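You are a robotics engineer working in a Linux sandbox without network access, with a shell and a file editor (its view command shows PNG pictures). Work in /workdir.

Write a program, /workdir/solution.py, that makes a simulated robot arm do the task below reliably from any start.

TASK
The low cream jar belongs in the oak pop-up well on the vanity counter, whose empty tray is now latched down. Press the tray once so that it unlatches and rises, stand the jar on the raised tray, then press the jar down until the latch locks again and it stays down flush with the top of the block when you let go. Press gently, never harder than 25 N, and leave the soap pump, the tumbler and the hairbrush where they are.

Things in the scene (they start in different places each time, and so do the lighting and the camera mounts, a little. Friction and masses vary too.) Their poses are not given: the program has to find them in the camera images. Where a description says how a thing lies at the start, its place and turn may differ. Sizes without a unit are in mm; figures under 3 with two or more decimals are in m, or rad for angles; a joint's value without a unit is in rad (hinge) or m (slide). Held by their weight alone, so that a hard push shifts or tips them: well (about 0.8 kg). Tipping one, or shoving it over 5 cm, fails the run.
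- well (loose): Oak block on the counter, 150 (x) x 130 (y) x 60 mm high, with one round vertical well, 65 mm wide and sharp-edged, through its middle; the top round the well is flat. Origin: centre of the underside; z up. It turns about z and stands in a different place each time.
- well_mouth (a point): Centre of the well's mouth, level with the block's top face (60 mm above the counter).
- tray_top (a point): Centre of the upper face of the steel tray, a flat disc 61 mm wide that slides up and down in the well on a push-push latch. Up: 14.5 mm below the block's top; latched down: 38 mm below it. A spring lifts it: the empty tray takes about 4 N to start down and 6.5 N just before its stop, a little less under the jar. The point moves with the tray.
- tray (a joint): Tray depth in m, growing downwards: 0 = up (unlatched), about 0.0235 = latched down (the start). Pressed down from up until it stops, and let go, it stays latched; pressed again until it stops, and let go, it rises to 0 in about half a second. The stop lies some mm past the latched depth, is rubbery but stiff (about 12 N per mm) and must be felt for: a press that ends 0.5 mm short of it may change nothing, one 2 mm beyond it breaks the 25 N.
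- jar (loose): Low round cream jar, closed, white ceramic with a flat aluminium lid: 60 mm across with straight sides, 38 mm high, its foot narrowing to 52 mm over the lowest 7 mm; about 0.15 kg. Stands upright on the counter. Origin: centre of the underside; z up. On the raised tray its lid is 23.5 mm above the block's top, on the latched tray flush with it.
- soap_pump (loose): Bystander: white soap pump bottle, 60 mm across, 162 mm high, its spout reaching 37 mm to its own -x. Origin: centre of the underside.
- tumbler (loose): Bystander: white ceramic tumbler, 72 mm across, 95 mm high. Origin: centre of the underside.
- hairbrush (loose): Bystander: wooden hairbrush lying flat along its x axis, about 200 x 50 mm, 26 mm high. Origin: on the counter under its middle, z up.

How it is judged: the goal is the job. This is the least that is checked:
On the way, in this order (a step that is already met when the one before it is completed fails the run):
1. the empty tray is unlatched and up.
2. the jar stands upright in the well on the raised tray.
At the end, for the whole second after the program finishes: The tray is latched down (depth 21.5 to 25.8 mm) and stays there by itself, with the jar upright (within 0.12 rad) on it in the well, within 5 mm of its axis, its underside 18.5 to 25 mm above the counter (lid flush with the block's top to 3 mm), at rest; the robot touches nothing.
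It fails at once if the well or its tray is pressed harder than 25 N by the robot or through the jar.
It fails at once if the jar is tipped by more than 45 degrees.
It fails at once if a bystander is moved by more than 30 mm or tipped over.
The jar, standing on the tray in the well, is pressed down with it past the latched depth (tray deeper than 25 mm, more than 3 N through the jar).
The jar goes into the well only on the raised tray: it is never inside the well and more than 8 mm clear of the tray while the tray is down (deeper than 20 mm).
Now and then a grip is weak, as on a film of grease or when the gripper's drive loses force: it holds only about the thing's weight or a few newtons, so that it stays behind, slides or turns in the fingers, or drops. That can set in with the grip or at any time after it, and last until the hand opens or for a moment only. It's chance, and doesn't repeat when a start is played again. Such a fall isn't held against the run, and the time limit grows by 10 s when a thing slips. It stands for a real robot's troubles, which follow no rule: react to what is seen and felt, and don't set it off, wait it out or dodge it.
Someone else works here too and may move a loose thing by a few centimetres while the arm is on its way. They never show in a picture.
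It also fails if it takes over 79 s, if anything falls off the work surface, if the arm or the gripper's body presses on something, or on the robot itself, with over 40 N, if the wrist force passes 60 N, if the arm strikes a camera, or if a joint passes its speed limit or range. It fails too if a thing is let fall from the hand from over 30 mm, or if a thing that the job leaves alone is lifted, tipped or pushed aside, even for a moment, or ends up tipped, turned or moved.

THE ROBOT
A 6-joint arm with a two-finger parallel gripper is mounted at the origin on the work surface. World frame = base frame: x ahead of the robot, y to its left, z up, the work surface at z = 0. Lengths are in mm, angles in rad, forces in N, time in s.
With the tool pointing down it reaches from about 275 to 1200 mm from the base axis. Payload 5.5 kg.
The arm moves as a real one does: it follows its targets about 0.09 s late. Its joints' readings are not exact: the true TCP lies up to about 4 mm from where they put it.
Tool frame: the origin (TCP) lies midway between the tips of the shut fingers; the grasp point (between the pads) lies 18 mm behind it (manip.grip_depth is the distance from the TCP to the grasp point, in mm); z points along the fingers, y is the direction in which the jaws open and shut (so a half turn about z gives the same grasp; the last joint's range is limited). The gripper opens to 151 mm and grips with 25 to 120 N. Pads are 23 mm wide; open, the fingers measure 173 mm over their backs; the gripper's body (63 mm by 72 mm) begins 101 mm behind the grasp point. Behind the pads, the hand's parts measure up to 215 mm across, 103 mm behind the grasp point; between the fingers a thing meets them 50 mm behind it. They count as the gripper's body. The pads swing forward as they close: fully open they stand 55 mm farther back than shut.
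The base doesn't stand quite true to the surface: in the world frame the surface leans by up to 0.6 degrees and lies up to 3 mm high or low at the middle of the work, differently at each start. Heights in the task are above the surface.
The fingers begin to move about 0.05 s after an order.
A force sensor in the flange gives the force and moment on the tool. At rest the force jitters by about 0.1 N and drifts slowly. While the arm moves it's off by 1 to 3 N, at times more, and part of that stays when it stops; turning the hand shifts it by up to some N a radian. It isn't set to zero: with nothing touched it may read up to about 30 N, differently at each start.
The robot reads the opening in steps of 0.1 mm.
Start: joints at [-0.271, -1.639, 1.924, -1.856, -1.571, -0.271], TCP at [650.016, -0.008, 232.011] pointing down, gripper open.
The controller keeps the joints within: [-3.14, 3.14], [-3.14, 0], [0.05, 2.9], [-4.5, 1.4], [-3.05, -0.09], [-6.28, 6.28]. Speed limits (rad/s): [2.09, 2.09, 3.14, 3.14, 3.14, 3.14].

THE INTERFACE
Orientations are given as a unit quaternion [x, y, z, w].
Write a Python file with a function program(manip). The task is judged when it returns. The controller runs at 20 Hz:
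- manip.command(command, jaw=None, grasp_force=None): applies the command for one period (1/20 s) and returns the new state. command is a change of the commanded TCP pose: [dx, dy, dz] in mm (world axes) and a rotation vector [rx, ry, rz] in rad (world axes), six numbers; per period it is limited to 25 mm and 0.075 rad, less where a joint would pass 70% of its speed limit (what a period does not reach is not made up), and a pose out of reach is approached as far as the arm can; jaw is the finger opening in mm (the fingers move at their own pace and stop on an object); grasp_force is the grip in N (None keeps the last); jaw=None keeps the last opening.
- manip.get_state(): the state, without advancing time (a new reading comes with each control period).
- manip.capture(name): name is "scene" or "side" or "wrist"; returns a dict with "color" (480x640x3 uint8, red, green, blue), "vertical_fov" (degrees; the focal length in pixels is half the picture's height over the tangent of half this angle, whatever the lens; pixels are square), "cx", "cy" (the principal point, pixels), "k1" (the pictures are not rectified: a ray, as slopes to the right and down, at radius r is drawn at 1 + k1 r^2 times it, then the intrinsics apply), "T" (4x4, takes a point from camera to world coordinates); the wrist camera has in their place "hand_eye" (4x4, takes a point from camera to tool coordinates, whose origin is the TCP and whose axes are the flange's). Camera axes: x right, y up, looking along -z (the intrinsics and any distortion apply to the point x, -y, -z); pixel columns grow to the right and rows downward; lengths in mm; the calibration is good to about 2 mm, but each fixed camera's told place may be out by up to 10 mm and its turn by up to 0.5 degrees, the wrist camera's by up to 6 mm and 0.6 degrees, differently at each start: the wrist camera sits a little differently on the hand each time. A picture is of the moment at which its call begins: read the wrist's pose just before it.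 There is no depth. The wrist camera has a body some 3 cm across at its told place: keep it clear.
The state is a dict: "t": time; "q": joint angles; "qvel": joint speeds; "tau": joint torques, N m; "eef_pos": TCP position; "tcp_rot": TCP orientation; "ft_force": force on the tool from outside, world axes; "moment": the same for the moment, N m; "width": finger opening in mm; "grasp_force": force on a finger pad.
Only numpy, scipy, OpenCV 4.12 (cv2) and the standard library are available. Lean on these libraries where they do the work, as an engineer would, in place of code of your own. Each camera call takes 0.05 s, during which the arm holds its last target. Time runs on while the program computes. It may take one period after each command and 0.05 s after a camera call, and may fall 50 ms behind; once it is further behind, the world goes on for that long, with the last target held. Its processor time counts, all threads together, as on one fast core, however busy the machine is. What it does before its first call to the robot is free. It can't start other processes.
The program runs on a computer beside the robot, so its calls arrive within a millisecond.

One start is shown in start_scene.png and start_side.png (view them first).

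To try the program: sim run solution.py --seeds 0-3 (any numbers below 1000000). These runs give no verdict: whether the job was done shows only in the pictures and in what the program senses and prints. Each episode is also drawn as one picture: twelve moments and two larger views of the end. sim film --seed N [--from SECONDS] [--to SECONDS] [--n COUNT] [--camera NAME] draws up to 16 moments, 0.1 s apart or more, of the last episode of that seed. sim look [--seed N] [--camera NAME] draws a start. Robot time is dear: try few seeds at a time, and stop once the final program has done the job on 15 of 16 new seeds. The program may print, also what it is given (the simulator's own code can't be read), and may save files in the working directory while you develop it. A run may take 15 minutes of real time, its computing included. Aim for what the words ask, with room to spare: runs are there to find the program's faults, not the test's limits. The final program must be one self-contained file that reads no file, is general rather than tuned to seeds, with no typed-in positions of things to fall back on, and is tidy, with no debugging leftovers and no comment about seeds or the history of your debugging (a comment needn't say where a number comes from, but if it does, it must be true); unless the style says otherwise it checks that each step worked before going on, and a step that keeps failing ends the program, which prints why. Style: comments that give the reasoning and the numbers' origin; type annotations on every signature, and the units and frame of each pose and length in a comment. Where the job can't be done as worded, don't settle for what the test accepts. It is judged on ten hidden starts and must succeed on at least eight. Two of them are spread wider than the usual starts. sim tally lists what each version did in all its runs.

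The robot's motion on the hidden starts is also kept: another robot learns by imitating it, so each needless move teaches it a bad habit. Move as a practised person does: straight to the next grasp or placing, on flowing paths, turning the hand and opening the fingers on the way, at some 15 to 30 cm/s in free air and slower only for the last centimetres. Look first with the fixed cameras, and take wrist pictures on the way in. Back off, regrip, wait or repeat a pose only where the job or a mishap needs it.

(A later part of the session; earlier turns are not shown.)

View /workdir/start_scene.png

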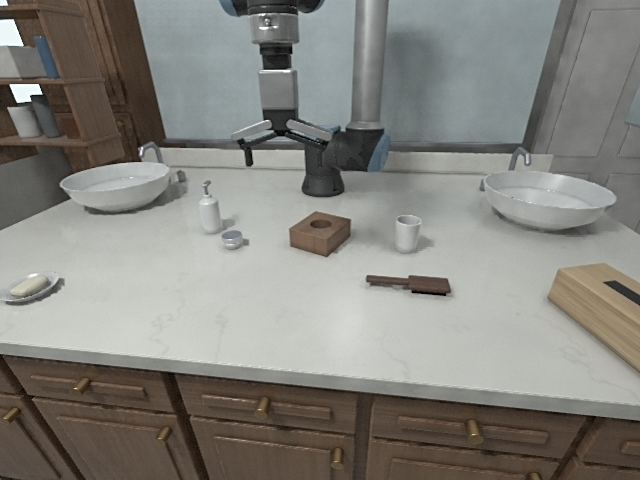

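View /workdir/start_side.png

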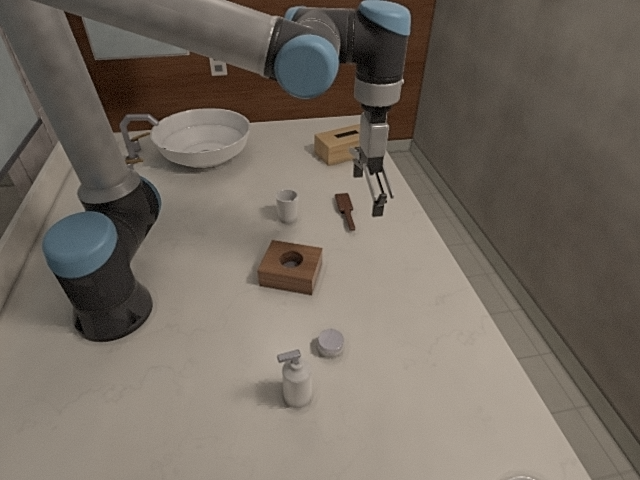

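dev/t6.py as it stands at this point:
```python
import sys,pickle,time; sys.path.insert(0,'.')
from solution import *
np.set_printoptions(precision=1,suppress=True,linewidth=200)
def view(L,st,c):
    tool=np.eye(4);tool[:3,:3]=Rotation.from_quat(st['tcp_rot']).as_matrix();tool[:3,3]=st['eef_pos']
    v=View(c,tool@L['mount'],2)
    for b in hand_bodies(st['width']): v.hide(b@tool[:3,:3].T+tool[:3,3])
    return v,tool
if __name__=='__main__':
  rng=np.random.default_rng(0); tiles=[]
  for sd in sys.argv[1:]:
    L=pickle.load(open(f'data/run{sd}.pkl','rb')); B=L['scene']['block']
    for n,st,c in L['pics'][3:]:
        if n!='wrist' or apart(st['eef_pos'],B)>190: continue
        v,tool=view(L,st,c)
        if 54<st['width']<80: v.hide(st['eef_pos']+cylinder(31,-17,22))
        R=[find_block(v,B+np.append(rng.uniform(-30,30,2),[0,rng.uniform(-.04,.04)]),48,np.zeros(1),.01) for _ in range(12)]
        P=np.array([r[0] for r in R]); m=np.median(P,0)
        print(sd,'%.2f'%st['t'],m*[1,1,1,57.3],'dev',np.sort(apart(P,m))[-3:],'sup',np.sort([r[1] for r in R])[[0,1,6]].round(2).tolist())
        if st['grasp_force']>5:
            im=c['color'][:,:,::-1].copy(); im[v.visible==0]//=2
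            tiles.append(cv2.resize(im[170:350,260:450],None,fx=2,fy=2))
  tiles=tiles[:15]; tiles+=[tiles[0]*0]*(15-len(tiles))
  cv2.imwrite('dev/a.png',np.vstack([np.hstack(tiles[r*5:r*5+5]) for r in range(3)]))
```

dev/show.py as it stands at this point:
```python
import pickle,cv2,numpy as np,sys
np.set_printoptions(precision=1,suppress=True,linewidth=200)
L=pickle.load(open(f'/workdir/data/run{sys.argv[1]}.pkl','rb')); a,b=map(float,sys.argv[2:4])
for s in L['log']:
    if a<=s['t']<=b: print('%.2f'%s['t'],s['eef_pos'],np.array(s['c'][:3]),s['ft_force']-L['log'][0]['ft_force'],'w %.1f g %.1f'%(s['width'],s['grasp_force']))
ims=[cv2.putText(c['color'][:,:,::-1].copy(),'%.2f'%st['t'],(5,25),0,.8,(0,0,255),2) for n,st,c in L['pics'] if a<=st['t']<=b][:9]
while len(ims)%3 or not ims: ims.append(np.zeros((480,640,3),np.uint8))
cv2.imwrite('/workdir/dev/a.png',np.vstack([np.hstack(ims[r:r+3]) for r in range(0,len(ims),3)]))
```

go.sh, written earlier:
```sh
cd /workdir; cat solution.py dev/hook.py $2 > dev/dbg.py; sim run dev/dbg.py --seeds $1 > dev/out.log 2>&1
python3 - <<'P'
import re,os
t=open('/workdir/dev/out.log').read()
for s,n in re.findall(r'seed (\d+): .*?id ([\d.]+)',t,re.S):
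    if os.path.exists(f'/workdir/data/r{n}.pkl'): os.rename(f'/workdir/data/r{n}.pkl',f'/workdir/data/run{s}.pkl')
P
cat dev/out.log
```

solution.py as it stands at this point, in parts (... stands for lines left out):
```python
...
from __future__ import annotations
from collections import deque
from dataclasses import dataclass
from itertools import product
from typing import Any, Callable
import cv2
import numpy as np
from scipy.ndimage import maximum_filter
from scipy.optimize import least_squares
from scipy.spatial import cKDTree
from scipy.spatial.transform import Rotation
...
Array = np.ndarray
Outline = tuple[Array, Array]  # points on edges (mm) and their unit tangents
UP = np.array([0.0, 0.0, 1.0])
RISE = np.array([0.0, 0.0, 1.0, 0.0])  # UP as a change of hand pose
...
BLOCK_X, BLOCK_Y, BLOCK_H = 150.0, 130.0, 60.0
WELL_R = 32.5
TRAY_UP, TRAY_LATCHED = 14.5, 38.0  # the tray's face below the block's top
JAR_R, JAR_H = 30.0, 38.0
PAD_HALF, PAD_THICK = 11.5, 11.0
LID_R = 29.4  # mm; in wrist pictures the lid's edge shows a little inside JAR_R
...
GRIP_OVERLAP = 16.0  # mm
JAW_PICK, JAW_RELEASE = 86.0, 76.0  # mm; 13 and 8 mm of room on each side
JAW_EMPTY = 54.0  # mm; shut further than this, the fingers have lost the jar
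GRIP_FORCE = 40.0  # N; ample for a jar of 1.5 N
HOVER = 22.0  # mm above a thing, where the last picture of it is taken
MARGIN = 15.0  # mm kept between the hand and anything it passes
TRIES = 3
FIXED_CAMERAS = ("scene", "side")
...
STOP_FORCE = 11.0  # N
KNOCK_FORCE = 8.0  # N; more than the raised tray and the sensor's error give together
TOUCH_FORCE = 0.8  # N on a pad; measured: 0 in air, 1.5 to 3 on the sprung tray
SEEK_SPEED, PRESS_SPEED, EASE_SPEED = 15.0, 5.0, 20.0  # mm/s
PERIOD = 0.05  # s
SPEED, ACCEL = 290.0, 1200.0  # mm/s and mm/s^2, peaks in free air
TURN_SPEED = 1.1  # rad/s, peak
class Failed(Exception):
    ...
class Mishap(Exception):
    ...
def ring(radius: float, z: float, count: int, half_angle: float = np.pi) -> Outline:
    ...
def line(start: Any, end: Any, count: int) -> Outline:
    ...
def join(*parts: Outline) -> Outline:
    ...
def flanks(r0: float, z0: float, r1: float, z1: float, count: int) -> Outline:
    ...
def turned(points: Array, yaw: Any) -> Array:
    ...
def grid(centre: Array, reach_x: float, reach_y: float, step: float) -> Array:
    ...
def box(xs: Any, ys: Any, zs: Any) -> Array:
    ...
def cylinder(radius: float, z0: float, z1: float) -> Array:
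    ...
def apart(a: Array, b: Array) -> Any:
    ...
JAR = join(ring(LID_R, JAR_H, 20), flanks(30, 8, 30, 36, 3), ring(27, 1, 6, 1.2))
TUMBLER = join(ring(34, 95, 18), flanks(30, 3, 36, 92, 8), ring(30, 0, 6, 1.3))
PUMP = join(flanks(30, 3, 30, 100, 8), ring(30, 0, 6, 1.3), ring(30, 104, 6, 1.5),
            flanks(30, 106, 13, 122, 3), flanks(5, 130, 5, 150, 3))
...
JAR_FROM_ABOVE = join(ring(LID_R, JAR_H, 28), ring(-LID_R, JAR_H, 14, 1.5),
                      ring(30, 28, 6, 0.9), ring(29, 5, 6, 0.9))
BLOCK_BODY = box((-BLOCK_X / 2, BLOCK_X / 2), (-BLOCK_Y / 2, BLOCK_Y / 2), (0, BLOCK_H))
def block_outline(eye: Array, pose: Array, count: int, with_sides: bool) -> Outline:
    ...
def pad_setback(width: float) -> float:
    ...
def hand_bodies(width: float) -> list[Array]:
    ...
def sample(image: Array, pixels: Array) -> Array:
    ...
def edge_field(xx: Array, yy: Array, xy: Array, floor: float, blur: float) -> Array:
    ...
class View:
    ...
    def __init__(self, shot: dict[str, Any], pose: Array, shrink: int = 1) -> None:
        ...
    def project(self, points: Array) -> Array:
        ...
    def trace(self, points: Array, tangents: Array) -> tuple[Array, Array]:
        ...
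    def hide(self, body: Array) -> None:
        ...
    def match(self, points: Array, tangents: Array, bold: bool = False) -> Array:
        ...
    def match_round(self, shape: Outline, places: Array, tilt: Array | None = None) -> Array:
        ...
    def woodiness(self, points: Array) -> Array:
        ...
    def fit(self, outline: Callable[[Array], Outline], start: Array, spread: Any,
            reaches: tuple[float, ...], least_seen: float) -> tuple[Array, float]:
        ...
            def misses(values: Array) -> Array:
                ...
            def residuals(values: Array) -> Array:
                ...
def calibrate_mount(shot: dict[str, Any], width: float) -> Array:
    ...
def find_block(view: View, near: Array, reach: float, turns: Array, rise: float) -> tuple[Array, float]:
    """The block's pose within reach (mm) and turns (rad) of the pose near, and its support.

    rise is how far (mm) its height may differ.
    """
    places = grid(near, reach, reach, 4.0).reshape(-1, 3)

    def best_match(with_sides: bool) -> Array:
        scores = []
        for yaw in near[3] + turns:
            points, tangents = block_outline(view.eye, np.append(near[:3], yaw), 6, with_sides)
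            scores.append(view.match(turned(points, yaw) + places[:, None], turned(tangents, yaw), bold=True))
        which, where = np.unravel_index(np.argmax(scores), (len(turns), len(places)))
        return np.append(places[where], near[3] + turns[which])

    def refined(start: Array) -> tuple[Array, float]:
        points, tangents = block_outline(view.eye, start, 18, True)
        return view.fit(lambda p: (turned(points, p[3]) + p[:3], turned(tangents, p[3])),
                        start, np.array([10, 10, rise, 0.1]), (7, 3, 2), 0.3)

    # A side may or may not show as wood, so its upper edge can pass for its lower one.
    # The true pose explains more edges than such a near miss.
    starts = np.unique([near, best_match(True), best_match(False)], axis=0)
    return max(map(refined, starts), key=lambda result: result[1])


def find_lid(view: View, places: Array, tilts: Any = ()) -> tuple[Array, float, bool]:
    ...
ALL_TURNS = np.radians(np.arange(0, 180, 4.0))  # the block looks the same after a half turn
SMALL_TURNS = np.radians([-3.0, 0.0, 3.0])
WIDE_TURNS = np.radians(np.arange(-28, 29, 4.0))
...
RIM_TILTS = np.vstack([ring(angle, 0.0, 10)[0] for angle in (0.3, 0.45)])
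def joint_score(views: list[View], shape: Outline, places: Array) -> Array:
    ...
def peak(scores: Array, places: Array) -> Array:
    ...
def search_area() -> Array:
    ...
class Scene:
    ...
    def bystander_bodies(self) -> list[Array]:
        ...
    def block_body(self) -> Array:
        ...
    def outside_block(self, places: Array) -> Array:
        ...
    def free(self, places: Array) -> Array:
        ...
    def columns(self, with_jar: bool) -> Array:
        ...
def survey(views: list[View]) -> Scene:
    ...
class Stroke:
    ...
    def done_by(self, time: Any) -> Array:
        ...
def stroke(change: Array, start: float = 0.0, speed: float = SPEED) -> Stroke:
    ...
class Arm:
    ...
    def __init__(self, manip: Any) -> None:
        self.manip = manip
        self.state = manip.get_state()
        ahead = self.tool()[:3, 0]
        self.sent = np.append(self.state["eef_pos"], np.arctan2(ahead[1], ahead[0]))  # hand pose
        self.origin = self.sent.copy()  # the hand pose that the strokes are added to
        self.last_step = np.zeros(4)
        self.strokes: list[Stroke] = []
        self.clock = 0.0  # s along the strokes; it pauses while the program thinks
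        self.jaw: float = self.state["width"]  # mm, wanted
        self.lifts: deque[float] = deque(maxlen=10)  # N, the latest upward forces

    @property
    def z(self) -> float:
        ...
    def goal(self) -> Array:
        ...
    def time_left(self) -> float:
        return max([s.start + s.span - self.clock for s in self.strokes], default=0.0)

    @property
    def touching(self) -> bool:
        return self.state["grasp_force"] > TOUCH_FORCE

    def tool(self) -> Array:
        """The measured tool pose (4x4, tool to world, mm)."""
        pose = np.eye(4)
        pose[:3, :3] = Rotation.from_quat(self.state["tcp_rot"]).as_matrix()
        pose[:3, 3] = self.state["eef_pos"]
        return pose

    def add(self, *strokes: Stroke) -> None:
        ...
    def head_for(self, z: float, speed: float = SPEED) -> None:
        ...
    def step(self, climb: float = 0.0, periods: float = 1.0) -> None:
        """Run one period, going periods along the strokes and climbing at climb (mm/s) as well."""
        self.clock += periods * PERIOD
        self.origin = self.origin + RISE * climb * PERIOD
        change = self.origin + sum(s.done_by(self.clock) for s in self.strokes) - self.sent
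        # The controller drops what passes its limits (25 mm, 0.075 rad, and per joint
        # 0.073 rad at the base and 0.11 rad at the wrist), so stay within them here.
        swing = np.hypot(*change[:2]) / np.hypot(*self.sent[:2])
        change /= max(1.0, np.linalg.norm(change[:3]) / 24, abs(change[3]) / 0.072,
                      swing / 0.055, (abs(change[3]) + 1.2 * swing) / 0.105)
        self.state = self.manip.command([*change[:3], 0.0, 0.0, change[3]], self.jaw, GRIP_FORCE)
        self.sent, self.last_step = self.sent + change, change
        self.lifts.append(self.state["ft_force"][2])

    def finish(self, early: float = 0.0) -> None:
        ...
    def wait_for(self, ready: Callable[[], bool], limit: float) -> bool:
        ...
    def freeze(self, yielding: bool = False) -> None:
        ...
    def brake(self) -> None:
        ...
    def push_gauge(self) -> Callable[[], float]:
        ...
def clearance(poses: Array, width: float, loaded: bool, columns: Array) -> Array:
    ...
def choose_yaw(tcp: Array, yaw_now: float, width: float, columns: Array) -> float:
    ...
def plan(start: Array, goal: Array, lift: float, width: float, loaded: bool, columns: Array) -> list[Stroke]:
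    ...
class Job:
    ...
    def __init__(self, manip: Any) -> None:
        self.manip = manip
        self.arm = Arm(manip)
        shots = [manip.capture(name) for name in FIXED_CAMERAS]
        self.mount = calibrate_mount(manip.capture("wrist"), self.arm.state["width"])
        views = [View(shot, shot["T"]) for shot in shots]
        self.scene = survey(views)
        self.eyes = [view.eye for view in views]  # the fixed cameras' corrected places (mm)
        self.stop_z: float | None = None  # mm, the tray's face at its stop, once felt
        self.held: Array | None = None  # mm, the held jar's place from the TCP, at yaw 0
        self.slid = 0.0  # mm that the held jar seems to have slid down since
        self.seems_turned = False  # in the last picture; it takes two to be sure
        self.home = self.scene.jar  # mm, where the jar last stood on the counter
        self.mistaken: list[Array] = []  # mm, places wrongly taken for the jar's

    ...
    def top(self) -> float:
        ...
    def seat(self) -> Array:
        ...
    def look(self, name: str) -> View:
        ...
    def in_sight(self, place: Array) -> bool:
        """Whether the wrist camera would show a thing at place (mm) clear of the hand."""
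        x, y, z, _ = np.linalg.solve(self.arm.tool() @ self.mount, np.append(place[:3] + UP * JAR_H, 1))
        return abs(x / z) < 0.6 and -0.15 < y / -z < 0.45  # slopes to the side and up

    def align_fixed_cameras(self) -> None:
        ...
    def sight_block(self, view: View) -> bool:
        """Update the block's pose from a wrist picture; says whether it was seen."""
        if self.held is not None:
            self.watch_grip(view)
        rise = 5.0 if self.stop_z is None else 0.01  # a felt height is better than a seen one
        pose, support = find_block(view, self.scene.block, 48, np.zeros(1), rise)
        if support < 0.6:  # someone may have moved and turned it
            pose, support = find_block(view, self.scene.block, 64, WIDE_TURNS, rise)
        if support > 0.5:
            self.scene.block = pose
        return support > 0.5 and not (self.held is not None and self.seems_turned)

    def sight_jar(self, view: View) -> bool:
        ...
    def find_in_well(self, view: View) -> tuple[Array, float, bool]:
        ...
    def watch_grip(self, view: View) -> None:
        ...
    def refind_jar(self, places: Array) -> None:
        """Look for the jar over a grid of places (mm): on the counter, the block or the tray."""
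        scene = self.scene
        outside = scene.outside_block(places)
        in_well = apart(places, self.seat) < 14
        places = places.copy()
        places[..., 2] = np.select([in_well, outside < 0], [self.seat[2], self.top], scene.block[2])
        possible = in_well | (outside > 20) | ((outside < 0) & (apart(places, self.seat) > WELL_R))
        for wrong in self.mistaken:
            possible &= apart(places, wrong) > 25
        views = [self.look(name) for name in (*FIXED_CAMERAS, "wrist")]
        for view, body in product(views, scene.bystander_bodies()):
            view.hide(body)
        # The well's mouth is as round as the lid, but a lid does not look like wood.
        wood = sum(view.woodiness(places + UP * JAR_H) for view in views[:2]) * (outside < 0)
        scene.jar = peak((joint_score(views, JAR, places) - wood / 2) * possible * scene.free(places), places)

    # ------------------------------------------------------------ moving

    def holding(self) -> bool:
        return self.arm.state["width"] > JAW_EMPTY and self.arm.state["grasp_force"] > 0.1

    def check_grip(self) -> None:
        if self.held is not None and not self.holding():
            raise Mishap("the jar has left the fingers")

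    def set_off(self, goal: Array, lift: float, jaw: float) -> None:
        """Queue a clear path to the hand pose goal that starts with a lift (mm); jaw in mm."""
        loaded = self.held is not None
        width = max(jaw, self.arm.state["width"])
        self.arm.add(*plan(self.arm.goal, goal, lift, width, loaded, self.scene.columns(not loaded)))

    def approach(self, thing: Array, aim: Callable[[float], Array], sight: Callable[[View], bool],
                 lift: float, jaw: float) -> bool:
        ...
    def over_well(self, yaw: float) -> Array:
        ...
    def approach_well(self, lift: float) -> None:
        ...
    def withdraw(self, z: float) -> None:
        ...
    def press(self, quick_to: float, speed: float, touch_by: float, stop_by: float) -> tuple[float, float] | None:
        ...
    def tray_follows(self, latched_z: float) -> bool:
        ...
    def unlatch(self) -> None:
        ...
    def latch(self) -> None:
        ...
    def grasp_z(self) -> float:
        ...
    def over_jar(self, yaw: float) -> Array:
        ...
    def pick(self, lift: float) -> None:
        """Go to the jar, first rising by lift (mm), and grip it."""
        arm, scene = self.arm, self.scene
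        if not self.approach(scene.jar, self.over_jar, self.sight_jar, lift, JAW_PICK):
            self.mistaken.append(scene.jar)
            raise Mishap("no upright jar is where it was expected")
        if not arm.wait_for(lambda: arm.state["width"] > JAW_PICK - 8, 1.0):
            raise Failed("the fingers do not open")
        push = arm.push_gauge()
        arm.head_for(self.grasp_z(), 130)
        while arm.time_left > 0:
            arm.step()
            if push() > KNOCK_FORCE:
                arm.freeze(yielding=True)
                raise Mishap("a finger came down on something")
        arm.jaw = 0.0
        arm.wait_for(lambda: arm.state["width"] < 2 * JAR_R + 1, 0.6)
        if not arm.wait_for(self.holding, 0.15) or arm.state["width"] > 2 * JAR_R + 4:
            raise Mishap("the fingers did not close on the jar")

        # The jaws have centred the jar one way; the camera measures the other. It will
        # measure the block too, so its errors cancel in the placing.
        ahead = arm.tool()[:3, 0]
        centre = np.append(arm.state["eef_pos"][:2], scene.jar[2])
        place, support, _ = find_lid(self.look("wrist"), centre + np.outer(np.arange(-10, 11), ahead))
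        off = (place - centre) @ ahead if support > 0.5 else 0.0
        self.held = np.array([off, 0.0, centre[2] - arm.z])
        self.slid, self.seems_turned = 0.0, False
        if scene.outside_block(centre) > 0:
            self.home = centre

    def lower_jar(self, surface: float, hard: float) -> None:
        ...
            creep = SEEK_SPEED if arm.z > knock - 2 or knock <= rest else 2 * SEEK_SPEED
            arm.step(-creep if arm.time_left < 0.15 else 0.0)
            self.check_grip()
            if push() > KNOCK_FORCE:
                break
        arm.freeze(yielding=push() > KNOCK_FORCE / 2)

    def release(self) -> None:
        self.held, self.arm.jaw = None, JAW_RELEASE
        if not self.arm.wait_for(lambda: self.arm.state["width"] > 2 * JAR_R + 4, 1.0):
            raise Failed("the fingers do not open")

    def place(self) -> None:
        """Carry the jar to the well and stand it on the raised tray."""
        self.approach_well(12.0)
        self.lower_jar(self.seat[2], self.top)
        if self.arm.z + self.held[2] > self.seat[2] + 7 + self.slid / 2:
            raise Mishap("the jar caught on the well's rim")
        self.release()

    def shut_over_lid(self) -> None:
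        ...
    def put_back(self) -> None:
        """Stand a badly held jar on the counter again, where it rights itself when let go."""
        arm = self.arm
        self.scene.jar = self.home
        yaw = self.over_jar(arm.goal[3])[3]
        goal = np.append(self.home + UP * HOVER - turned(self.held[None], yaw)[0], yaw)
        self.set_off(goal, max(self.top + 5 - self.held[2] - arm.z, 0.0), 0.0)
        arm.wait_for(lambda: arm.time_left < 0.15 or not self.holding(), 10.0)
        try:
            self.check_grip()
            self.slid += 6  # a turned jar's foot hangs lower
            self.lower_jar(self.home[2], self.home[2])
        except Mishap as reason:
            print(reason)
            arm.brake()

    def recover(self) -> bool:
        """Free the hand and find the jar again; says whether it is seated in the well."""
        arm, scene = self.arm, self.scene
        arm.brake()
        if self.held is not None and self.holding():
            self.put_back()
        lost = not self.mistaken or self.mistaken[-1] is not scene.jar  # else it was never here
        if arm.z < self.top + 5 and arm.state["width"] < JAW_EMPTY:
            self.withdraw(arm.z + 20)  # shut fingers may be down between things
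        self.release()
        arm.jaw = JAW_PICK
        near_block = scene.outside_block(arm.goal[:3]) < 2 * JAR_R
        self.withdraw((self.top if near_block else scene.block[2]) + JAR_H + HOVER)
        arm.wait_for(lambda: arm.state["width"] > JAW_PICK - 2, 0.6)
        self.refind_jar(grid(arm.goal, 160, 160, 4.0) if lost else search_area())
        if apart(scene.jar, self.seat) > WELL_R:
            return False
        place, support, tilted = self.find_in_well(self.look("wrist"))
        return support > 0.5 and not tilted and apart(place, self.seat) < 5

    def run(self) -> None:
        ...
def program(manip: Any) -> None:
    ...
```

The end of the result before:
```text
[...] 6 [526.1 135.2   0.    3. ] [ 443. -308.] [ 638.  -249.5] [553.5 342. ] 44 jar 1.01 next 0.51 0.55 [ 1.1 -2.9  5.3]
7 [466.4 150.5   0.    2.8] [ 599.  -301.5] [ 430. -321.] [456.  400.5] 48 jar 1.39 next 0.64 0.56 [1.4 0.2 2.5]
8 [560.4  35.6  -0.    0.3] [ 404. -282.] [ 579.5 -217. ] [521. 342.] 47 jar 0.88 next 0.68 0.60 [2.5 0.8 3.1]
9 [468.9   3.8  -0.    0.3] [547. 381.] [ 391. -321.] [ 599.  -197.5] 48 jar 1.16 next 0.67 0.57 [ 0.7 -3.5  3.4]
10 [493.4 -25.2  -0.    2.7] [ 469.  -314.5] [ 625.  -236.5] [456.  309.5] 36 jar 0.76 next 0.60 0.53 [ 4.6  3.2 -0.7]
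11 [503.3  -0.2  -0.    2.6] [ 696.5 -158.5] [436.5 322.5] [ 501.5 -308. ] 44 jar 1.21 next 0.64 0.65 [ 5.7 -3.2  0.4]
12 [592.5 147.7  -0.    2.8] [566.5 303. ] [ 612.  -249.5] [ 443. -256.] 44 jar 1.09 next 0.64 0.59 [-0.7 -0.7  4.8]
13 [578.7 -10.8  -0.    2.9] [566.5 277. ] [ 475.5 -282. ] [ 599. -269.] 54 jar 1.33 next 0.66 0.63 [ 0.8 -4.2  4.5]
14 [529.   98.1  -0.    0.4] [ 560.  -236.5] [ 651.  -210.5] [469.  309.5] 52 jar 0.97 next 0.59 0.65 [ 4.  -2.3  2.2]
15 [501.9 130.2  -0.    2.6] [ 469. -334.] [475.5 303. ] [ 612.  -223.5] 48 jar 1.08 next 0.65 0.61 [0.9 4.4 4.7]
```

```bash
cd /workdir; export OMP_NUM_THREADS=1; python3 - <<'E'
s=open('solution.py').read()
def rep(a,b):
    global s
    assert s.count(a)==1,(a,s.count(a)); s=s.replace(a,b)
rep("def refined(start: Array) ->","def refined(start: Array, reaches: tuple[float, ...]) ->")
rep("(7, 3, 2), 0.3)","reaches, 0.3)")
rep('''    starts = np.unique([near, best_match(True), best_match(False)], axis=0)
    return max(map(refined, starts), key=lambda result: result[1])''','''    matches = np.unique([best_match(True), best_match(False)], axis=0)
    fits = [refined(near, (4, 2)), *(refined(start, (6 * view.shrink, 5, 2)) for start in matches)]
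    return max(fits, key=lambda fit: fit[1])''')
rep("if support < 0.6:  # someone","if support < 0.55:  # someone")
rep("abs(x / z) < 0.6 and -0.15 < y / -z < 0.45","abs(x / z) < 0.48 and -0.1 < y / -z < 0.42")
open('solution.py','w').write(s)
E
python3 dev/t6.py 0 1 2 3 5 6 8 10 12 14 | sed 's/\[ */[/g' >/tmp/o;  awk '{ if ($0 ~ /dev.*[1-9][0-9]?\.[0-9]?\]/) print }' /tmp/o
cat > dev/drop.py <<'E'

_D={'n':0,'k':0}
_PLAN=[('lift',45),('dist',160),('dist',55),('dist',18),('down',8)]
def _meddle(s,j):
    job=_L.get('job'); 
    if 'mode' not in _D: _D['mode']=_PLAN[int(open('/workdir/dev/mode').read())%5]; m=int(open('/workdir/dev/mode').read()); open('/workdir/dev/mode','w').write(str(m+1)); print('MODE',_D['mode'])
    if job is None: return j
    if _D['n']==0 and job.held is not None:
        kind,v=_D['mode']; p=job.arm.state['eef_pos']; d=apart(p,job.seat)
        if (kind=='lift' and p[2]>v) or (kind=='dist' and d<v) or (kind=='down' and d<4 and p[2]+job.held[2]<job.top+v): _D['n']=1; print('DROP at',p,d)
    if 0<_D['n']<=3: _D['n']+=1; return 63.
    return j
E
echo 0 > dev/mode; for s in 4 7 9 11 13; do bash dev/go.sh $s dev/drop.py | grep -v "sight_\|watch_grip\|tray_fol" | cut -c1-170; done
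```

```text
2 1.52 [423.9 -40.3  -3.2 151.1] dev [0.1 0.2 9.8] sup [0.59, 0.92, 0.93]
3 1.46 [432.8  56.9  -5.    5. ] dev [29.4 30.  35.8] sup [0.0, 0.0, 0.0]
5 5.95 [615.1 -33.4  -4.1 164.3] dev [0.  0.  6.2] sup [0.35, 0.68, 0.73]
5 6.85 [614.8 -33.4  -4.1 164.3] dev [20.1 21.9 24.1] sup [0.22, 0.33, 0.69]
5 7.30 [614.9 -33.1  -4.1 164.3] dev [26.4 62.1 62.3] sup [0.3, 0.35, 0.62]
6 1.38 [522.5 130.6   0.8 171. ] dev [0.1 0.1 9.9] sup [0.6, 0.81, 0.85]
6 10.03 [524.3 130.2   0.8 170.9] dev [0.  12.7 12.7] sup [0.32, 0.33, 0.73]
12 5.92 [589.3 141.4  -1.3 157.2] dev [0. 0. 0.] sup [1.0, 1.0, 1.0]
12 7.12 [584.  129.   -1.3 157.7] dev [38.  40.6 42.4] sup [0.0, 0.0, 0.0]
12 8.47 [591.  143.2  -1.3 157.3] dev [1.5 1.5 1.5] sup [0.66, 0.68, 0.77]
12 9.87 [590.3 142.1  -1.3 157.3] dev [0.  0.1 2.9] sup [0.66, 0.93, 0.97]
14 9.42 [530.  100.2  -2.1  24.2] dev [0. 0. 0.] sup [0.98, 0.98, 1.0]
seed 4: ran (18.56 s, 0.56 s of it while the program computed)
  peaks (forces smoothed over 0.04 s; joint_speed as a share of its limit): {'wrist_N': 14.02, 'joint_speed': 0.29}
  printed:
    MODE ('lift', 45)
    0.00-1.61 approach True  yaw 0
    1.61-3.66 press [23.6 17.7]  yaw 0
    0.00-4.26 unlatch None (np.float64(61.571562472770395), array([  82. ,  -19.8, -229. ])) yaw 0
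    4.26-4.46 align_fixed_cameras None (array([486.3, 447.7,   1.6]), array([ 648.8, -234.8,    1.6]), array([ 492.8, -306.3,    1.6])) yaw 0
    4.46-6.86 approach True  yaw 0
    4.46-7.66 pick None [  0.2   0.  -16.4] yaw 0
    DROP at [493.  437.4  53.5] 377.50030774122433
    8.16 approach raised Mishap('the jar has left the fingers')
    8.16 place raised Mishap('the jar has left the fingers')
    the jar has left the fingers
    8.66-8.76 refind_jar None [506.3 438.6   1.6] yaw 0
    8.16-8.76 recover False  yaw 0
    8.76-9.16 approach True  yaw 0
    8.76-9.96 pick None [  0.3   0.  -16.4] yaw 0
    9.96-12.26 approach True  yaw 0
    9.96-13.56 place None 0.8835395948711877 yaw 0
    13.56-14.26 shut_over_lid None  yaw 0
    14.26-16.11 press [84.8 55.7]  yaw 0
    14.26-17.26 latch None  yaw 0
    done: the jar is latched down in the well
    id 1366.5993
seed 4 drawn, picture: /workdir/pics/film_43_4.png
1 run
seed 7: ran (21.39 s, 0.59 s of it while the program computed)
  peaks (forces smoothed over 0.04 s; joint_speed as a share of its limit): {'wrist_N': 14.18, 'joint_speed': 0.46}
  printed:
    MODE ('dist', 160)
    0.00-2.04 approach True  yaw 0
    2.04-4.09 press [22.1 16.2]  yaw 0
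    0.00-4.69 unlatch None (np.float64(60.053561801287266), array([  83.5,  -18.8, -223.5])) yaw 0
    4.69-4.89 align_fixed_cameras None (array([ 607.3, -308.9,    0.1]), array([ 438.3, -328.4,    0.1]), array([464.3, 393.1,   0.1])) yaw 0
    4.89-7.74 approach True  yaw 0
    4.89-8.54 pick None [  0.5   0.  -16.4] yaw 0
    DROP at [519.9  -9.1  98.5] 158.50087172375882
    10.54 approach raised Mishap('the jar has left the fingers')
    10.54 place raised Mishap('the jar has left the fingers')
    the jar has left the fingers
    11.24-11.34 refind_jar None [478.2   6.    0.1] yaw 0
    10.54-11.34 recover False  yaw 0
    11.34-12.89 approach True  yaw 60
    11.34-13.69 pick None [  0.4   0.  -16.3] yaw 60
    13.69-15.04 approach True  yaw 60
    13.69-16.39 place None 0.5838970323404169 yaw 60
    16.39-17.09 shut_over_lid None  yaw 60
    17.09-18.94 press [83.3 54.2]  yaw 60
    17.09-20.09 latch None  yaw 60
    done: the jar is latched down in the well
    id 1339.1227
seed 7 drawn, picture: /workdir/pics/film_44_7.png
1 run
seed 9: ran (24.92 s, 1.12 s of it while the program computed)
  peaks (forces smoothed over 0.04 s; joint_speed as a share of its limit): {'wrist_N': 15.85, 'joint_speed': 0.33}; upsets: ['jar was moved 22 mm at 6.0 s']
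  printed:
    MODE ('dist', 55)
    0.00-1.73 approach True  yaw 0
    1.73-3.68 press [20.7 14.6]  yaw 0
    0.00-4.33 unlatch None (np.float64(58.66631272428534), array([  82.8,  -22.5, -224.8])) yaw 0
    4.33-4.53 align_fixed_cameras None (array([550.7, 376. ,  -1.3]), array([ 394.7, -326. ,   -1.3]), array([ 602.7, -202.5,   -1.3])) yaw 0
    4.53-6.93 approach True  yaw 0
    4.53-7.73 pick None [ -0.6   0.  -16.4] yaw 0
    DROP at [480.7  50.2  96.9] 54.612838831098706
    9.73 approach raised Mishap('the jar has left the fingers')
    9.73 place raised Mishap('the jar has left the fingers')
    the jar has left the fingers
    10.43-10.53 refind_jar None [468.1   1.1  44.2] yaw 0
    9.73-10.58 recover False  yaw 0
    10.58-12.13 approach False  yaw 0
    12.13 pick raised Mishap('no upright jar is where it was expected')
    no upright jar is where it was expected
    12.53-12.63 refind_jar None [501.5 569.5  -1.3] yaw 0
    12.13-12.63 recover False  yaw 0
    12.63-17.21 approach False  yaw 0
    17.21 pick raised Mishap('no upright jar is where it was expected')
    no upright jar is where it was expected
    17.51-17.61 refind_jar None [ 612.  -139.    -1.3] yaw 0
    17.21-17.61 recover False  yaw 0
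    17.61-22.97 approach False  yaw 75
    22.97 pick raised Mishap('no upright jar is where it was expected')
    no upright jar is where it was expected
    23.27-23.37 refind_jar None [ 404.  -392.5   -1.3] yaw 75
    22.97-23.37 recover False  yaw 75
    stopped: the jar could not be seated in the well
    id 1356.2754
seed 9 drawn, picture: /workdir/pics/film_45_9.png
1 run
seed 11: ran (14.47 s, 0.57 s of it while the program computed)
  peaks (forces smoothed over 0.04 s; joint_speed as a share of its limit): {'wrist_N': 13.6, 'joint_speed': 0.27}
  printed:
    MODE ('dist', 18)
    0.00-1.57 approach True  yaw 0
    1.57-3.48 press [17.7 11.9]  yaw 0
    0.00-4.08 unlatch None (np.float64(55.74629463391688), array([  87.8,  -22.2, -227.8])) yaw 0
    4.08-4.28 align_fixed_cameras None (array([ 695.6, -159.2,   -4.3]), array([435.6, 321.8,  -4.3]), array([ 500.6, -308.7,   -4.3])) yaw 0
    4.28-6.03 approach True  yaw 0
    4.28-6.83 pick None [ -0.7   0.  -16.3] yaw 0
    DROP at [510.1  -8.3  94. ] 13.090606268507926
    6.83-8.47 approach True  yaw 0
    8.53 place raised Mishap('the jar has left the fingers')
    the jar has left the fingers
    9.32-9.43 refind_jar None [498.5  -0.8  41.2] yaw 0
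    8.53-9.47 recover True  yaw 0
    9.47-10.12 shut_over_lid None  yaw 0
    10.12-12.03 press [79.  49.6]  yaw 0
    10.12-13.18 latch None  yaw 0
    done: the jar is latched down in the well
    id 1340.2437
seed 11 drawn, picture: /workdir/pics/film_46_11.png
1 run
seed 13: ran (15.28 s, 0.43 s of it while the program computed)
  peaks (forces smoothed over 0.04 s; joint_speed as a share of its limit): {'wrist_N': 14.37, 'joint_speed': 0.3}; upsets: ['jar was moved 32 mm at 4.9 s']
  printed:
    MODE ('down', 8)
    0.00-1.38 approach True  yaw 0
    1.43-3.43 press [19.7 14. ]  yaw 0
    0.00-4.03 unlatch None (np.float64(57.684780799153614), array([  82.9,  -23.2, -221.6])) yaw 0
    4.03-4.23 align_fixed_cameras None (array([570.4, 271.3,  -2.3]), array([ 479.4, -287.7,   -2.3]), array([ 602.9, -274.7,   -2.3])) yaw 0
    4.23-6.13 approach True  yaw 0
    4.23-6.93 pick None [ -0.2   0.  -16.4] yaw 0
    6.93-8.58 approach True  yaw 0
    DROP at [581.3 -16.1  80.5] 0.1090240560372894
    8.98 place raised Mishap('the jar has left the fingers')
    the jar has left the fingers
    the jar has left the fingers
    9.13-9.33 put_back None  yaw 0
    10.18-10.28 refind_jar None [581.6 -12.2  43.2] yaw 0
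    8.98-10.33 recover True  yaw 0
    10.33-10.98 shut_over_lid None  yaw 0
    10.98-12.83 press [80.9 52. ]  yaw 0
    10.98-13.98 latch None  yaw 0
    done: the jar is latched down in the well
    id 1373.1160
seed 13 drawn, picture: /workdir/pics/film_47_13.png
1 run
```

```bash
cd /workdir; python3 dev/show.py 9 9.3 11.6 | head -12;  python3 dev/show.py 13 8.8 10.3 | head -14; python3 dev/show.py 9 9.3 11.6 >/dev/null
```

View /workdir/dev/a.png

```text
9.38 [486.3  84.1  96.9] [ -2.8 -17.4   0. ] [-0.5  4.5 -2.4] w 57.5 g 42.8
9.43 [484.5  73.1  96.9] [ -1.8 -10.8   0. ] [-1.5 -0.5 -2.6] w 57.5 g 42.8
9.48 [482.5  61.1  96.9] [ -1.7 -10.1   0. ] [-0.5 -1.6 -2.4] w 57.5 g 42.8
9.53 [480.7  50.2  96.9] [-1.5 -9.4  0. ] [-0.7 -1.  -2.3] w 57.5 g 42.8
9.58 [479.   40.3  96.9] [-1.4 -8.5  0. ] [-1.5 -1.  -2.3] w 57.5 g 42.8
9.63 [477.5  31.   96.9] [ -1.8 -10.9   0. ] [-0.9  1.3  0. ] w 62.5 g 0.0
9.73 [475.3  16.1  97. ] [-1.3 -8.4  0. ] [-0.3  1.2  0.4] w 63.1 g 0.0
9.78 [474.3  10.6  97. ] [-0.8 -5.   0. ] [-0.6 -0.8  0.5] w 63.1 g 0.0
9.83 [473.4   4.9  97. ] [-0.5 -2.9  0. ] [-0.7 -1.7 -0.1] w 56.6 g 0.0
9.88 [472.8   0.7  97. ] [-0.2 -1.3  0. ] [-0.4 -1.9  0.1] w 48.8 g 0.0
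9.93 [472.4  -1.7  97. ] [0. 0. 0.] [-0.7 -1.2 -0.4] w 40.8 g 0.1
9.98 [472.2  -2.7  97. ] [0. 0. 0.] [-0.6 -0.1 -0.4] w 47.0 g 0.0
8.83 [581.6 -16.2  84.3] [ 0.   0.  -2.6] [-0.7  0.2 -2.1] w 57.9 g 42.7
8.88 [581.3 -16.1  80.5] [ 0.   0.  -0.8] [-0.9  0.  -2.7] w 57.9 g 42.7
8.93 [581.1 -16.1  78.4] [ 0.   0.  -0.8] [-0.8  0.4 -2.4] w 57.9 g 42.7
8.98 [581.2 -16.1  77.3] [ 0.   0.  -0.8] [-0.4  0.2  0.1] w 62.6 g 0.0
9.03 [581.4 -16.2  76.7] [ 0.   0.  -0.5] [ 0.1  0.1 -0.1] w 62.9 g 0.0
9.08 [581.5 -16.2  76.1] [ 0.   0.  -0.3] [-0.4  0.3  0.2] w 63.1 g 0.0
9.13 [581.5 -16.2  75.8] [ 0.   0.  -0.1] [-0.6  0.3  1.2] w 56.6 g 0.7
9.18 [581.6 -16.1  75.7] [0.  0.  1.5] [0.2 3.4 2.3] w 48.8 g 1.3
9.23 [581.6 -16.   76.3] [0.  0.  0.9] [-0.4  2.3  1.9] w 40.8 g 1.2
9.28 [581.7 -16.   77.3] [0.  0.  0.5] [-0.5  1.9  1.9] w 32.7 g 0.9
9.33 [581.7 -16.1  78.1] [0.  0.  0.2] [-0.4  1.7  1.6] w 24.7 g 0.9
9.38 [581.8 -16.1  78.5] [0. 0. 0.] [-0.3  2.4  2.2] w 16.7 g 1.2
9.43 [581.8 -16.3  78.7] [0. 0. 0.] [-0.5 -1.5  1.4] w 23.0 g 0.8
9.48 [581.8 -16.3  78.8] [0. 0. 0.] [-0.3 -0.3  1.1] w 31.0 g 0.7
```

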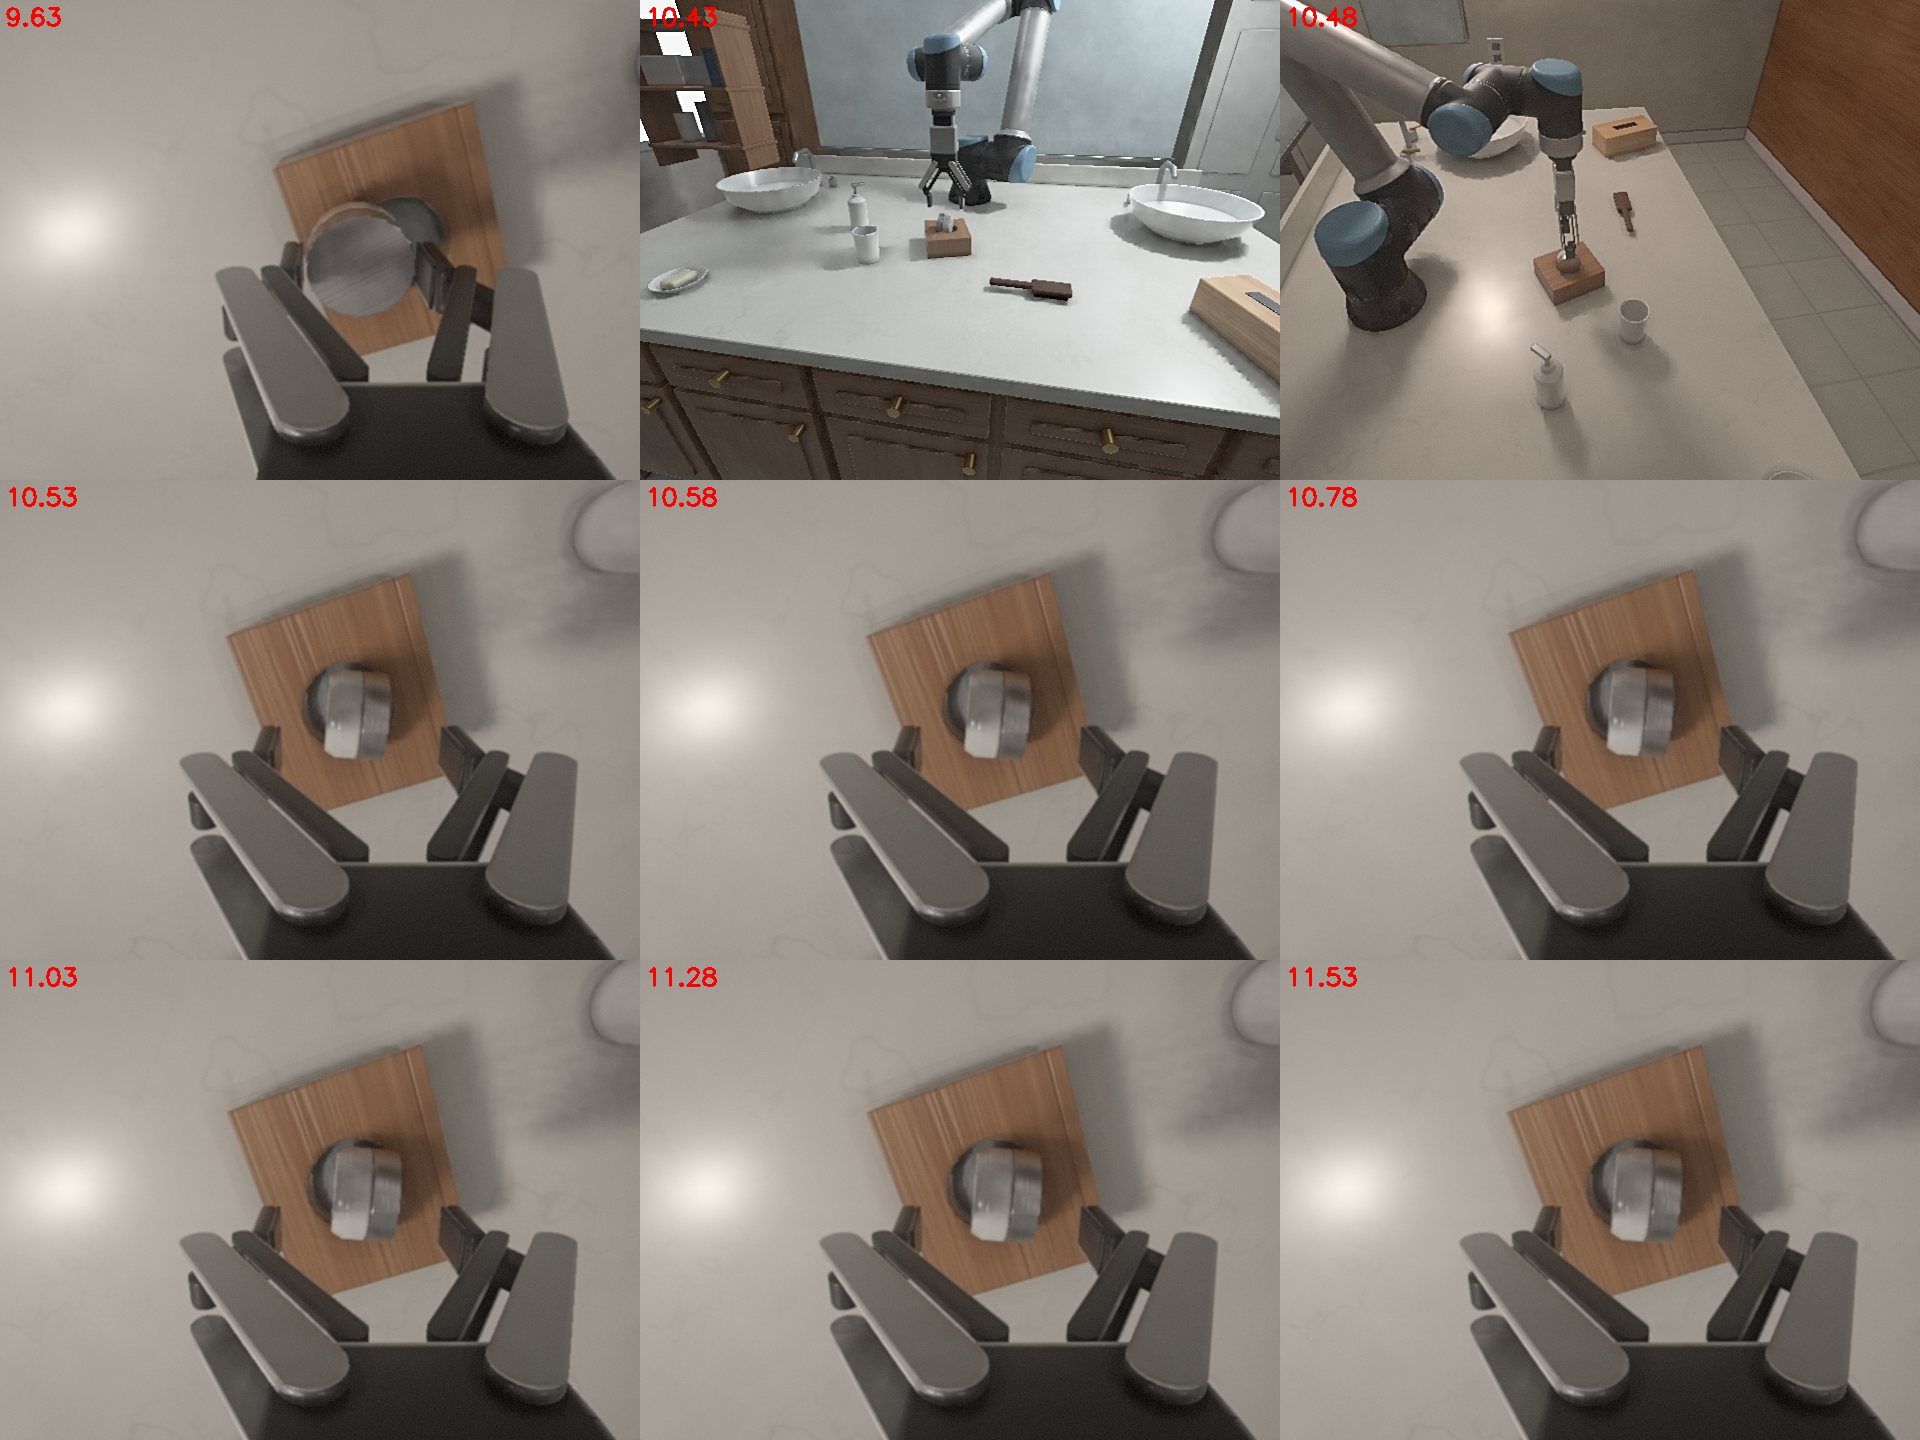

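```bash
cd /workdir; export OMP_NUM_THREADS=1; python3 - <<'E'
s=open('solution.py').read()
def rep(a,b):
    global s
    assert s.count(a)==1,(a,s.count(a)); s=s.replace(a,b)
rep('''    def holding(self) -> bool:
        return self.arm.state["width"] > JAW_EMPTY and self.arm.state["grasp_force"] > 0.1

    def check_grip(self) -> None:
        if self.held is not None and not self.holding():
''','''    def check_grip(self) -> None:
        """Notice a lost jar, and keep the fingers from shutting on it where it lands."""
        if self.held is not None and not self.arm.holding:
            self.held, self.arm.jaw = None, JAW_PICK
''')
rep('''    def tool(self) -> Array:''','''    @property
    def holding(self) -> bool:
        """Whether something of the jar's size is between the pads, however weakly held."""
        return self.state["width"] > JAW_EMPTY and max(self.squeezes) > 0.1

    def tool(self) -> Array:''')
rep('''  # N, the latest upward forces
''','''  # N, the latest upward forces
        self.squeezes: deque[float] = deque([0.0], maxlen=2)  # N, the latest pad forces
''')
rep('''        self.lifts.append(self.state["ft_force"][2])
''','''        self.lifts.append(self.state["ft_force"][2])
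        self.squeezes.append(self.state["grasp_force"])
''')
rep("arm.wait_for(self.holding, 0.15)","arm.wait_for(lambda: arm.holding, 0.2)")
rep("or not self.holding(), 10.0)","or not arm.holding, 10.0)")
rep("        self.home = self.scene.jar  # mm, where the jar last stood on the counter","        self.home: Array | None = None  # mm, where the jar was last gripped on the counter")
rep('''    def release(self) -> None:
        self.held, self.arm.jaw = None, JAW_RELEASE
''','''    def release(self, jaw: float) -> None:
        """Open the fingers towards jaw (mm) until they are clear of the jar."""
        self.held, self.arm.jaw = None, jaw
''')
rep('''rim")
        self.release()''','''rim")
        self.release(JAW_RELEASE)''')
a=s.index("        if self.held is not None and self.holding():"); b=s.index("        if apart(scene.jar, self.seat) > WELL_R:")
s=s[:a]+'''        if self.held is not None:
            self.put_back()
        elif arm.jaw < JAW_EMPTY:  # shut fingers may be down in the well
            self.withdraw(arm.z + 15)
        self.release(JAW_PICK)
        near_block = scene.outside_block(arm.goal[:3]) < 2 * JAR_R
        self.withdraw((self.top if near_block else scene.block[2]) + JAR_H + HOVER)
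        arm.wait_for(lambda: arm.state["width"] > JAW_PICK - 2, 0.6)
        # A jar that was in the hand has not gone far; one that never was may be anywhere.
        self.refind_jar(search_area() if self.home is None else grid(arm.goal, 160, 160, 4.0))
'''+s[b:]
rep('''        scene.jar = peak((joint_score(views, JAR, places) - wood / 2) * possible * scene.free(places), places)
''','''        scores = (joint_score(views, JAR, places) - wood / 2) * possible * scene.free(places)
        if scores.max() < 0.95:  # hardly more than three hidden views would score
            raise Failed("no upright jar can be found")
        scene.jar = peak(scores, places)
''')
rep('''            self.mistaken.append(scene.jar)
''','''            if self.mistaken and self.home is not None:
                raise Failed("the jar is not upright after its fall")
            self.mistaken.append(scene.jar)
''')
open('solution.py','w').write(s)
E
cat > dev/drop.py <<'E'

_D={'n':0,'k':0}
_PLAN=[('dist',85),('dist',32),('turned',0),('moved',0),('wrong',0)]
_pk0=peak
def peak(s,p): print('peak %.2f'%s.max()); return _pk0(s,p)
def _meddle(s,j):
    job=_L.get('job'); 
    if 'mode' not in _D: m=int(open('/workdir/dev/mode').read()); _D['mode']=_PLAN[m%5]; open('/workdir/dev/mode','w').write(str(m+1)); print('MODE',_D['mode'])
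    if job is None: return j
    kind,v=_D['mode']; p=job.arm.state['eef_pos']; d=apart(p,job.seat)
    if kind=='wrong' and _D['n']==0: job.scene.jar=job.scene.jar+[0,-130*np.sign(job.scene.jar[1]),0]+[130,0,0]; _D['n']=9
    if _D['n']==0 and job.held is not None:
        if kind=='dist' and d<v: _D['n']=1; print('DROP at',p,d)
        if kind=='moved' and d<150: job.scene.block=job.scene.block+[25,-28,0,.2]; job.arm.add(stroke(np.array([25,-28,0,0.]))); _D['n']=9
        if kind=='turned' and d<120: _D['n']=9; _D['raise']=1
    if 0<_D['n']<=3: _D['n']+=1; return 63.
    return j
_wg=Job.watch_grip
def _w(self,v):
    if _D.pop('raise',0): raise Mishap('fake turn')
    _wg(self,v)
Job.watch_grip=_w
E
echo 0 > dev/mode; for s in 15 16 17 18 19; do bash dev/go.sh $s dev/drop.py > /tmp/o$s;  grep -v "sight_\|watch_grip\|tray_fol\|approach" /tmp/o$s | cut -c1-170; done; grep sight_block /tmp/o18
```

```text
seed 15: ran (20.26 s, 0.66 s of it while the program computed)
  peaks (forces smoothed over 0.04 s; joint_speed as a share of its limit): {'wrist_N': 13.98, 'joint_speed': 0.31}
  printed:
    peak 1.00
    peak 1.00
    peak 1.00
    peak 1.08
    MODE ('dist', 85)
    2.41-4.46 press [18.4 12.5]  yaw -0
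    0.00-5.11 unlatch None (np.float64(56.41458588492153), array([  82.9,  -14.6, -221.3])) yaw -0
    5.11-5.31 align_fixed_cameras None (array([ 467. , -336.5,   -3.6]), array([473.5, 300.5,  -3.6]), array([ 610. , -226. ,   -3.6])) yaw -0
    5.31-8.96 pick None [  0.3   0.  -16.4] yaw -0
    DROP at [491.4  48.9  94.6] 84.76382141608389
    11.36 place raised Mishap('the jar has left the fingers')
    the jar has left the fingers
    peak 1.82
    11.81-11.91 refind_jar None [492.7  77.9  56.4] yaw -0
    11.36-11.91 recover False  yaw -0
    11.91-13.21 pick None [  0.3   0.  -16.4] yaw -0
    13.21-15.26 place None 0.49675968358931755 yaw -0
    15.26-15.96 shut_over_lid None  yaw -0
    15.96-17.81 press [77.2 50.3]  yaw -0
    15.96-18.96 latch None  yaw -0
    done: the jar is latched down in the well
    id 1347.8855
seed 15 drawn, picture: /workdir/pics/film_48_15.png
1 run
seed 16: ran (15.24 s, 0.69 s of it while the program computed)
  peaks (forces smoothed over 0.04 s; joint_speed as a share of its limit): {'wrist_N': 14.46, 'joint_speed': 0.29}; upsets: ['jar was moved 20 mm at 5.6 s']
  printed:
    peak 1.07
    peak 1.24
    peak 1.24
    peak 1.48
    MODE ('dist', 32)
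    1.69-3.84 press [23.3 17.4]  yaw -0
    0.00-4.44 unlatch None (np.float64(61.250421642803225), array([  86.1,  -19.1, -219.3])) yaw -0
    4.44-4.64 align_fixed_cameras None (array([555.5, 284.5,   1.3]), array([ 640. , -222.5,    1.3]), array([ 438.5, -261.5,    1.3])) yaw -0
    4.64-7.59 pick None [  0.3   0.  -16.4] yaw -0
    DROP at [565.1 -30.2  99.5] 25.750406324141682
    9.64 place raised Mishap('the jar has left the fingers')
    the jar has left the fingers
    peak 2.19
    10.09-10.19 refind_jar None [564.1 -57.4  46.7] yaw -0
    9.64-10.24 recover True  yaw -0
    10.24-10.89 shut_over_lid None  yaw -0
    10.89-12.79 press [84.5 55.2]  yaw -0
    10.89-13.94 latch None  yaw -0
    done: the jar is latched down in the well
    id 1374.2723
seed 16 drawn, picture: /workdir/pics/film_49_16.png
1 run
seed 17: ran (23.27 s, 0.68 s of it while the program computed)
  peaks (forces smoothed over 0.04 s; joint_speed as a share of its limit): {'wrist_N': 17.74, 'joint_speed': 0.27}
  printed:
    peak 1.17
    peak 1.02
    peak 1.02
    peak 1.05
    MODE ('turned', 0)
    1.68-3.67 press [20.4 14.6]  yaw -0
    0.00-4.28 unlatch None (np.float64(58.35621671576885), array([  79.5,  -19.3, -220.7])) yaw -0
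    4.28-4.47 align_fixed_cameras None (array([ 578.7, -291.3,   -1.6]), array([474.7, 332.7,  -1.6]), array([ 461.7, -356.3,   -1.6])) yaw -0
    4.47-7.12 pick None [  0.2   0.  -16.4] yaw -0
    8.53 place raised Mishap('fake turn')
    fake turn
    8.72-11.22 put_back None  yaw -0
    peak 1.64
    11.78-11.88 refind_jar None [ 578.4 -293.5   -1.6] yaw -0
    8.53-11.88 recover False  yaw -0
    11.88-12.97 pick None [  0.2   0.  -16.4] yaw -0
    13.68 place raised Mishap('the jar has left the fingers')
    the jar has left the fingers
    peak 2.12
    14.07-14.18 refind_jar None [ 589.3 -246.6   -1.6] yaw -0
    13.68-14.18 recover False  yaw -0
    14.18-15.43 pick None [  0.5   0.  -16.3] yaw -0
    15.43-18.27 place None 1.8319714795977333 yaw -0
    18.27-18.98 shut_over_lid None  yaw -0
    18.98-20.82 press [79.1 52.6]  yaw -0
    18.98-21.98 latch None  yaw -0
    done: the jar is latched down in the well
    id 1361.9614
seed 17 drawn, picture: /workdir/pics/film_50_17.png
1 run
seed 18: ran (14.97 s, 0.72 s of it while the program computed)
  peaks (forces smoothed over 0.04 s; joint_speed as a share of its limit): {'wrist_N': 13.68, 'joint_speed': 0.23}; upsets: ['jar was moved 35 mm at 5.2 s']
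  printed:
    peak 1.09
    peak 0.99
    peak 0.99
    peak 1.26
    MODE ('moved', 0)
    1.64-3.54 press [22.  16.2]  yaw 0
    0.00-4.14 unlatch None (np.float64(59.990760823678116), array([  86.3,  -20.7, -222.1])) yaw 0
    4.14-4.34 align_fixed_cameras None (array([ 597.4, -211. ,   -0. ]), array([486.9, 354.5,  -0. ]), array([ 454.4, -295.5,   -0. ])) yaw 0
    4.34-6.89 pick None [ -0.7   0.  -16.4] yaw 0
    6.89-9.97 place None 0.44611006225382255 yaw 0
    9.97-10.68 shut_over_lid None  yaw 0
    10.68-12.53 press [83.2 54.2]  yaw 0
    10.68-13.68 latch None  yaw 0
    done: the jar is latched down in the well
    id 1357.0008
seed 18 drawn, picture: /workdir/pics/film_51_18.png
1 run
seed 19: ran (18.04 s, 0.79 s of it while the program computed)
  peaks (forces smoothed over 0.04 s; joint_speed as a share of its limit): {'wrist_N': 14.08, 'joint_speed': 0.28}
  printed:
    peak 0.95
    peak 1.06
    peak 1.06
    peak 1.37
    MODE ('wrong', 0)
    1.62-3.22 press [19.6 14.6]  yaw -0
    0.00-3.82 unlatch None (np.float64(57.56437827701251), array([  84.2,  -17.3, -228.7])) yaw -0
    3.82-4.02 align_fixed_cameras None (array([589.2, 333.2,  -2.4]), array([ 582.7, -212.8,   -2.4]), array([ 465.7, -290.8,   -2.4])) yaw -0
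    6.77 pick raised Mishap('no upright jar is where it was expected')
    no upright jar is where it was expected
    peak 1.77
    7.07-7.17 refind_jar None [462.5 465.5  -2.4] yaw -0
    6.77-7.17 recover False  yaw -0
    7.17-9.44 pick None [ -0.7   0.  -16.4] yaw -0
    9.44-13.09 place None -1.15266759314256 yaw -0
    13.09-13.84 shut_over_lid None  yaw -0
    13.84-15.64 press [80.7 52.7]  yaw -0
    13.84-16.74 latch None  yaw -0
    done: the jar is latched down in the well
    id 1373.3357
seed 19 drawn, picture: /workdir/pics/film_52_19.png
1 run
      1.04 sight_block True [543.   51.8  -2.8 150.4] tcp [635.8   9.1 228.8] 0.56/-0.0 s0.93/-0.0 s0.49/4.2 s0.83/-2.8 20ms
      1.49 sight_block True [542.5  50.2  -4.7 150.5] tcp [548.8  52.1 124.7]  s0.99/-4.7 s0.99/-4.6 19ms
      7.99 sight_block True [543.7  52.5  -0.  150.6] tcp [574.8 -43.7  98.2] .12/-0.0 s0.40/-0.0 s0.12/-0.0 s0.77/-0.0 131ms
      8.53 sight_block True [542.8  51.   -0.  150.6] tcp [552.1  38.6  98.2]  s0.88/-0.0 s0.90/-0.0 23ms
      10.32 sight_block True [543.4  49.8   0.  150.5] tcp [543.   51.   88.6]  s1.00/29.8 s0.67/0.0 s0.67/0.0 23ms
```

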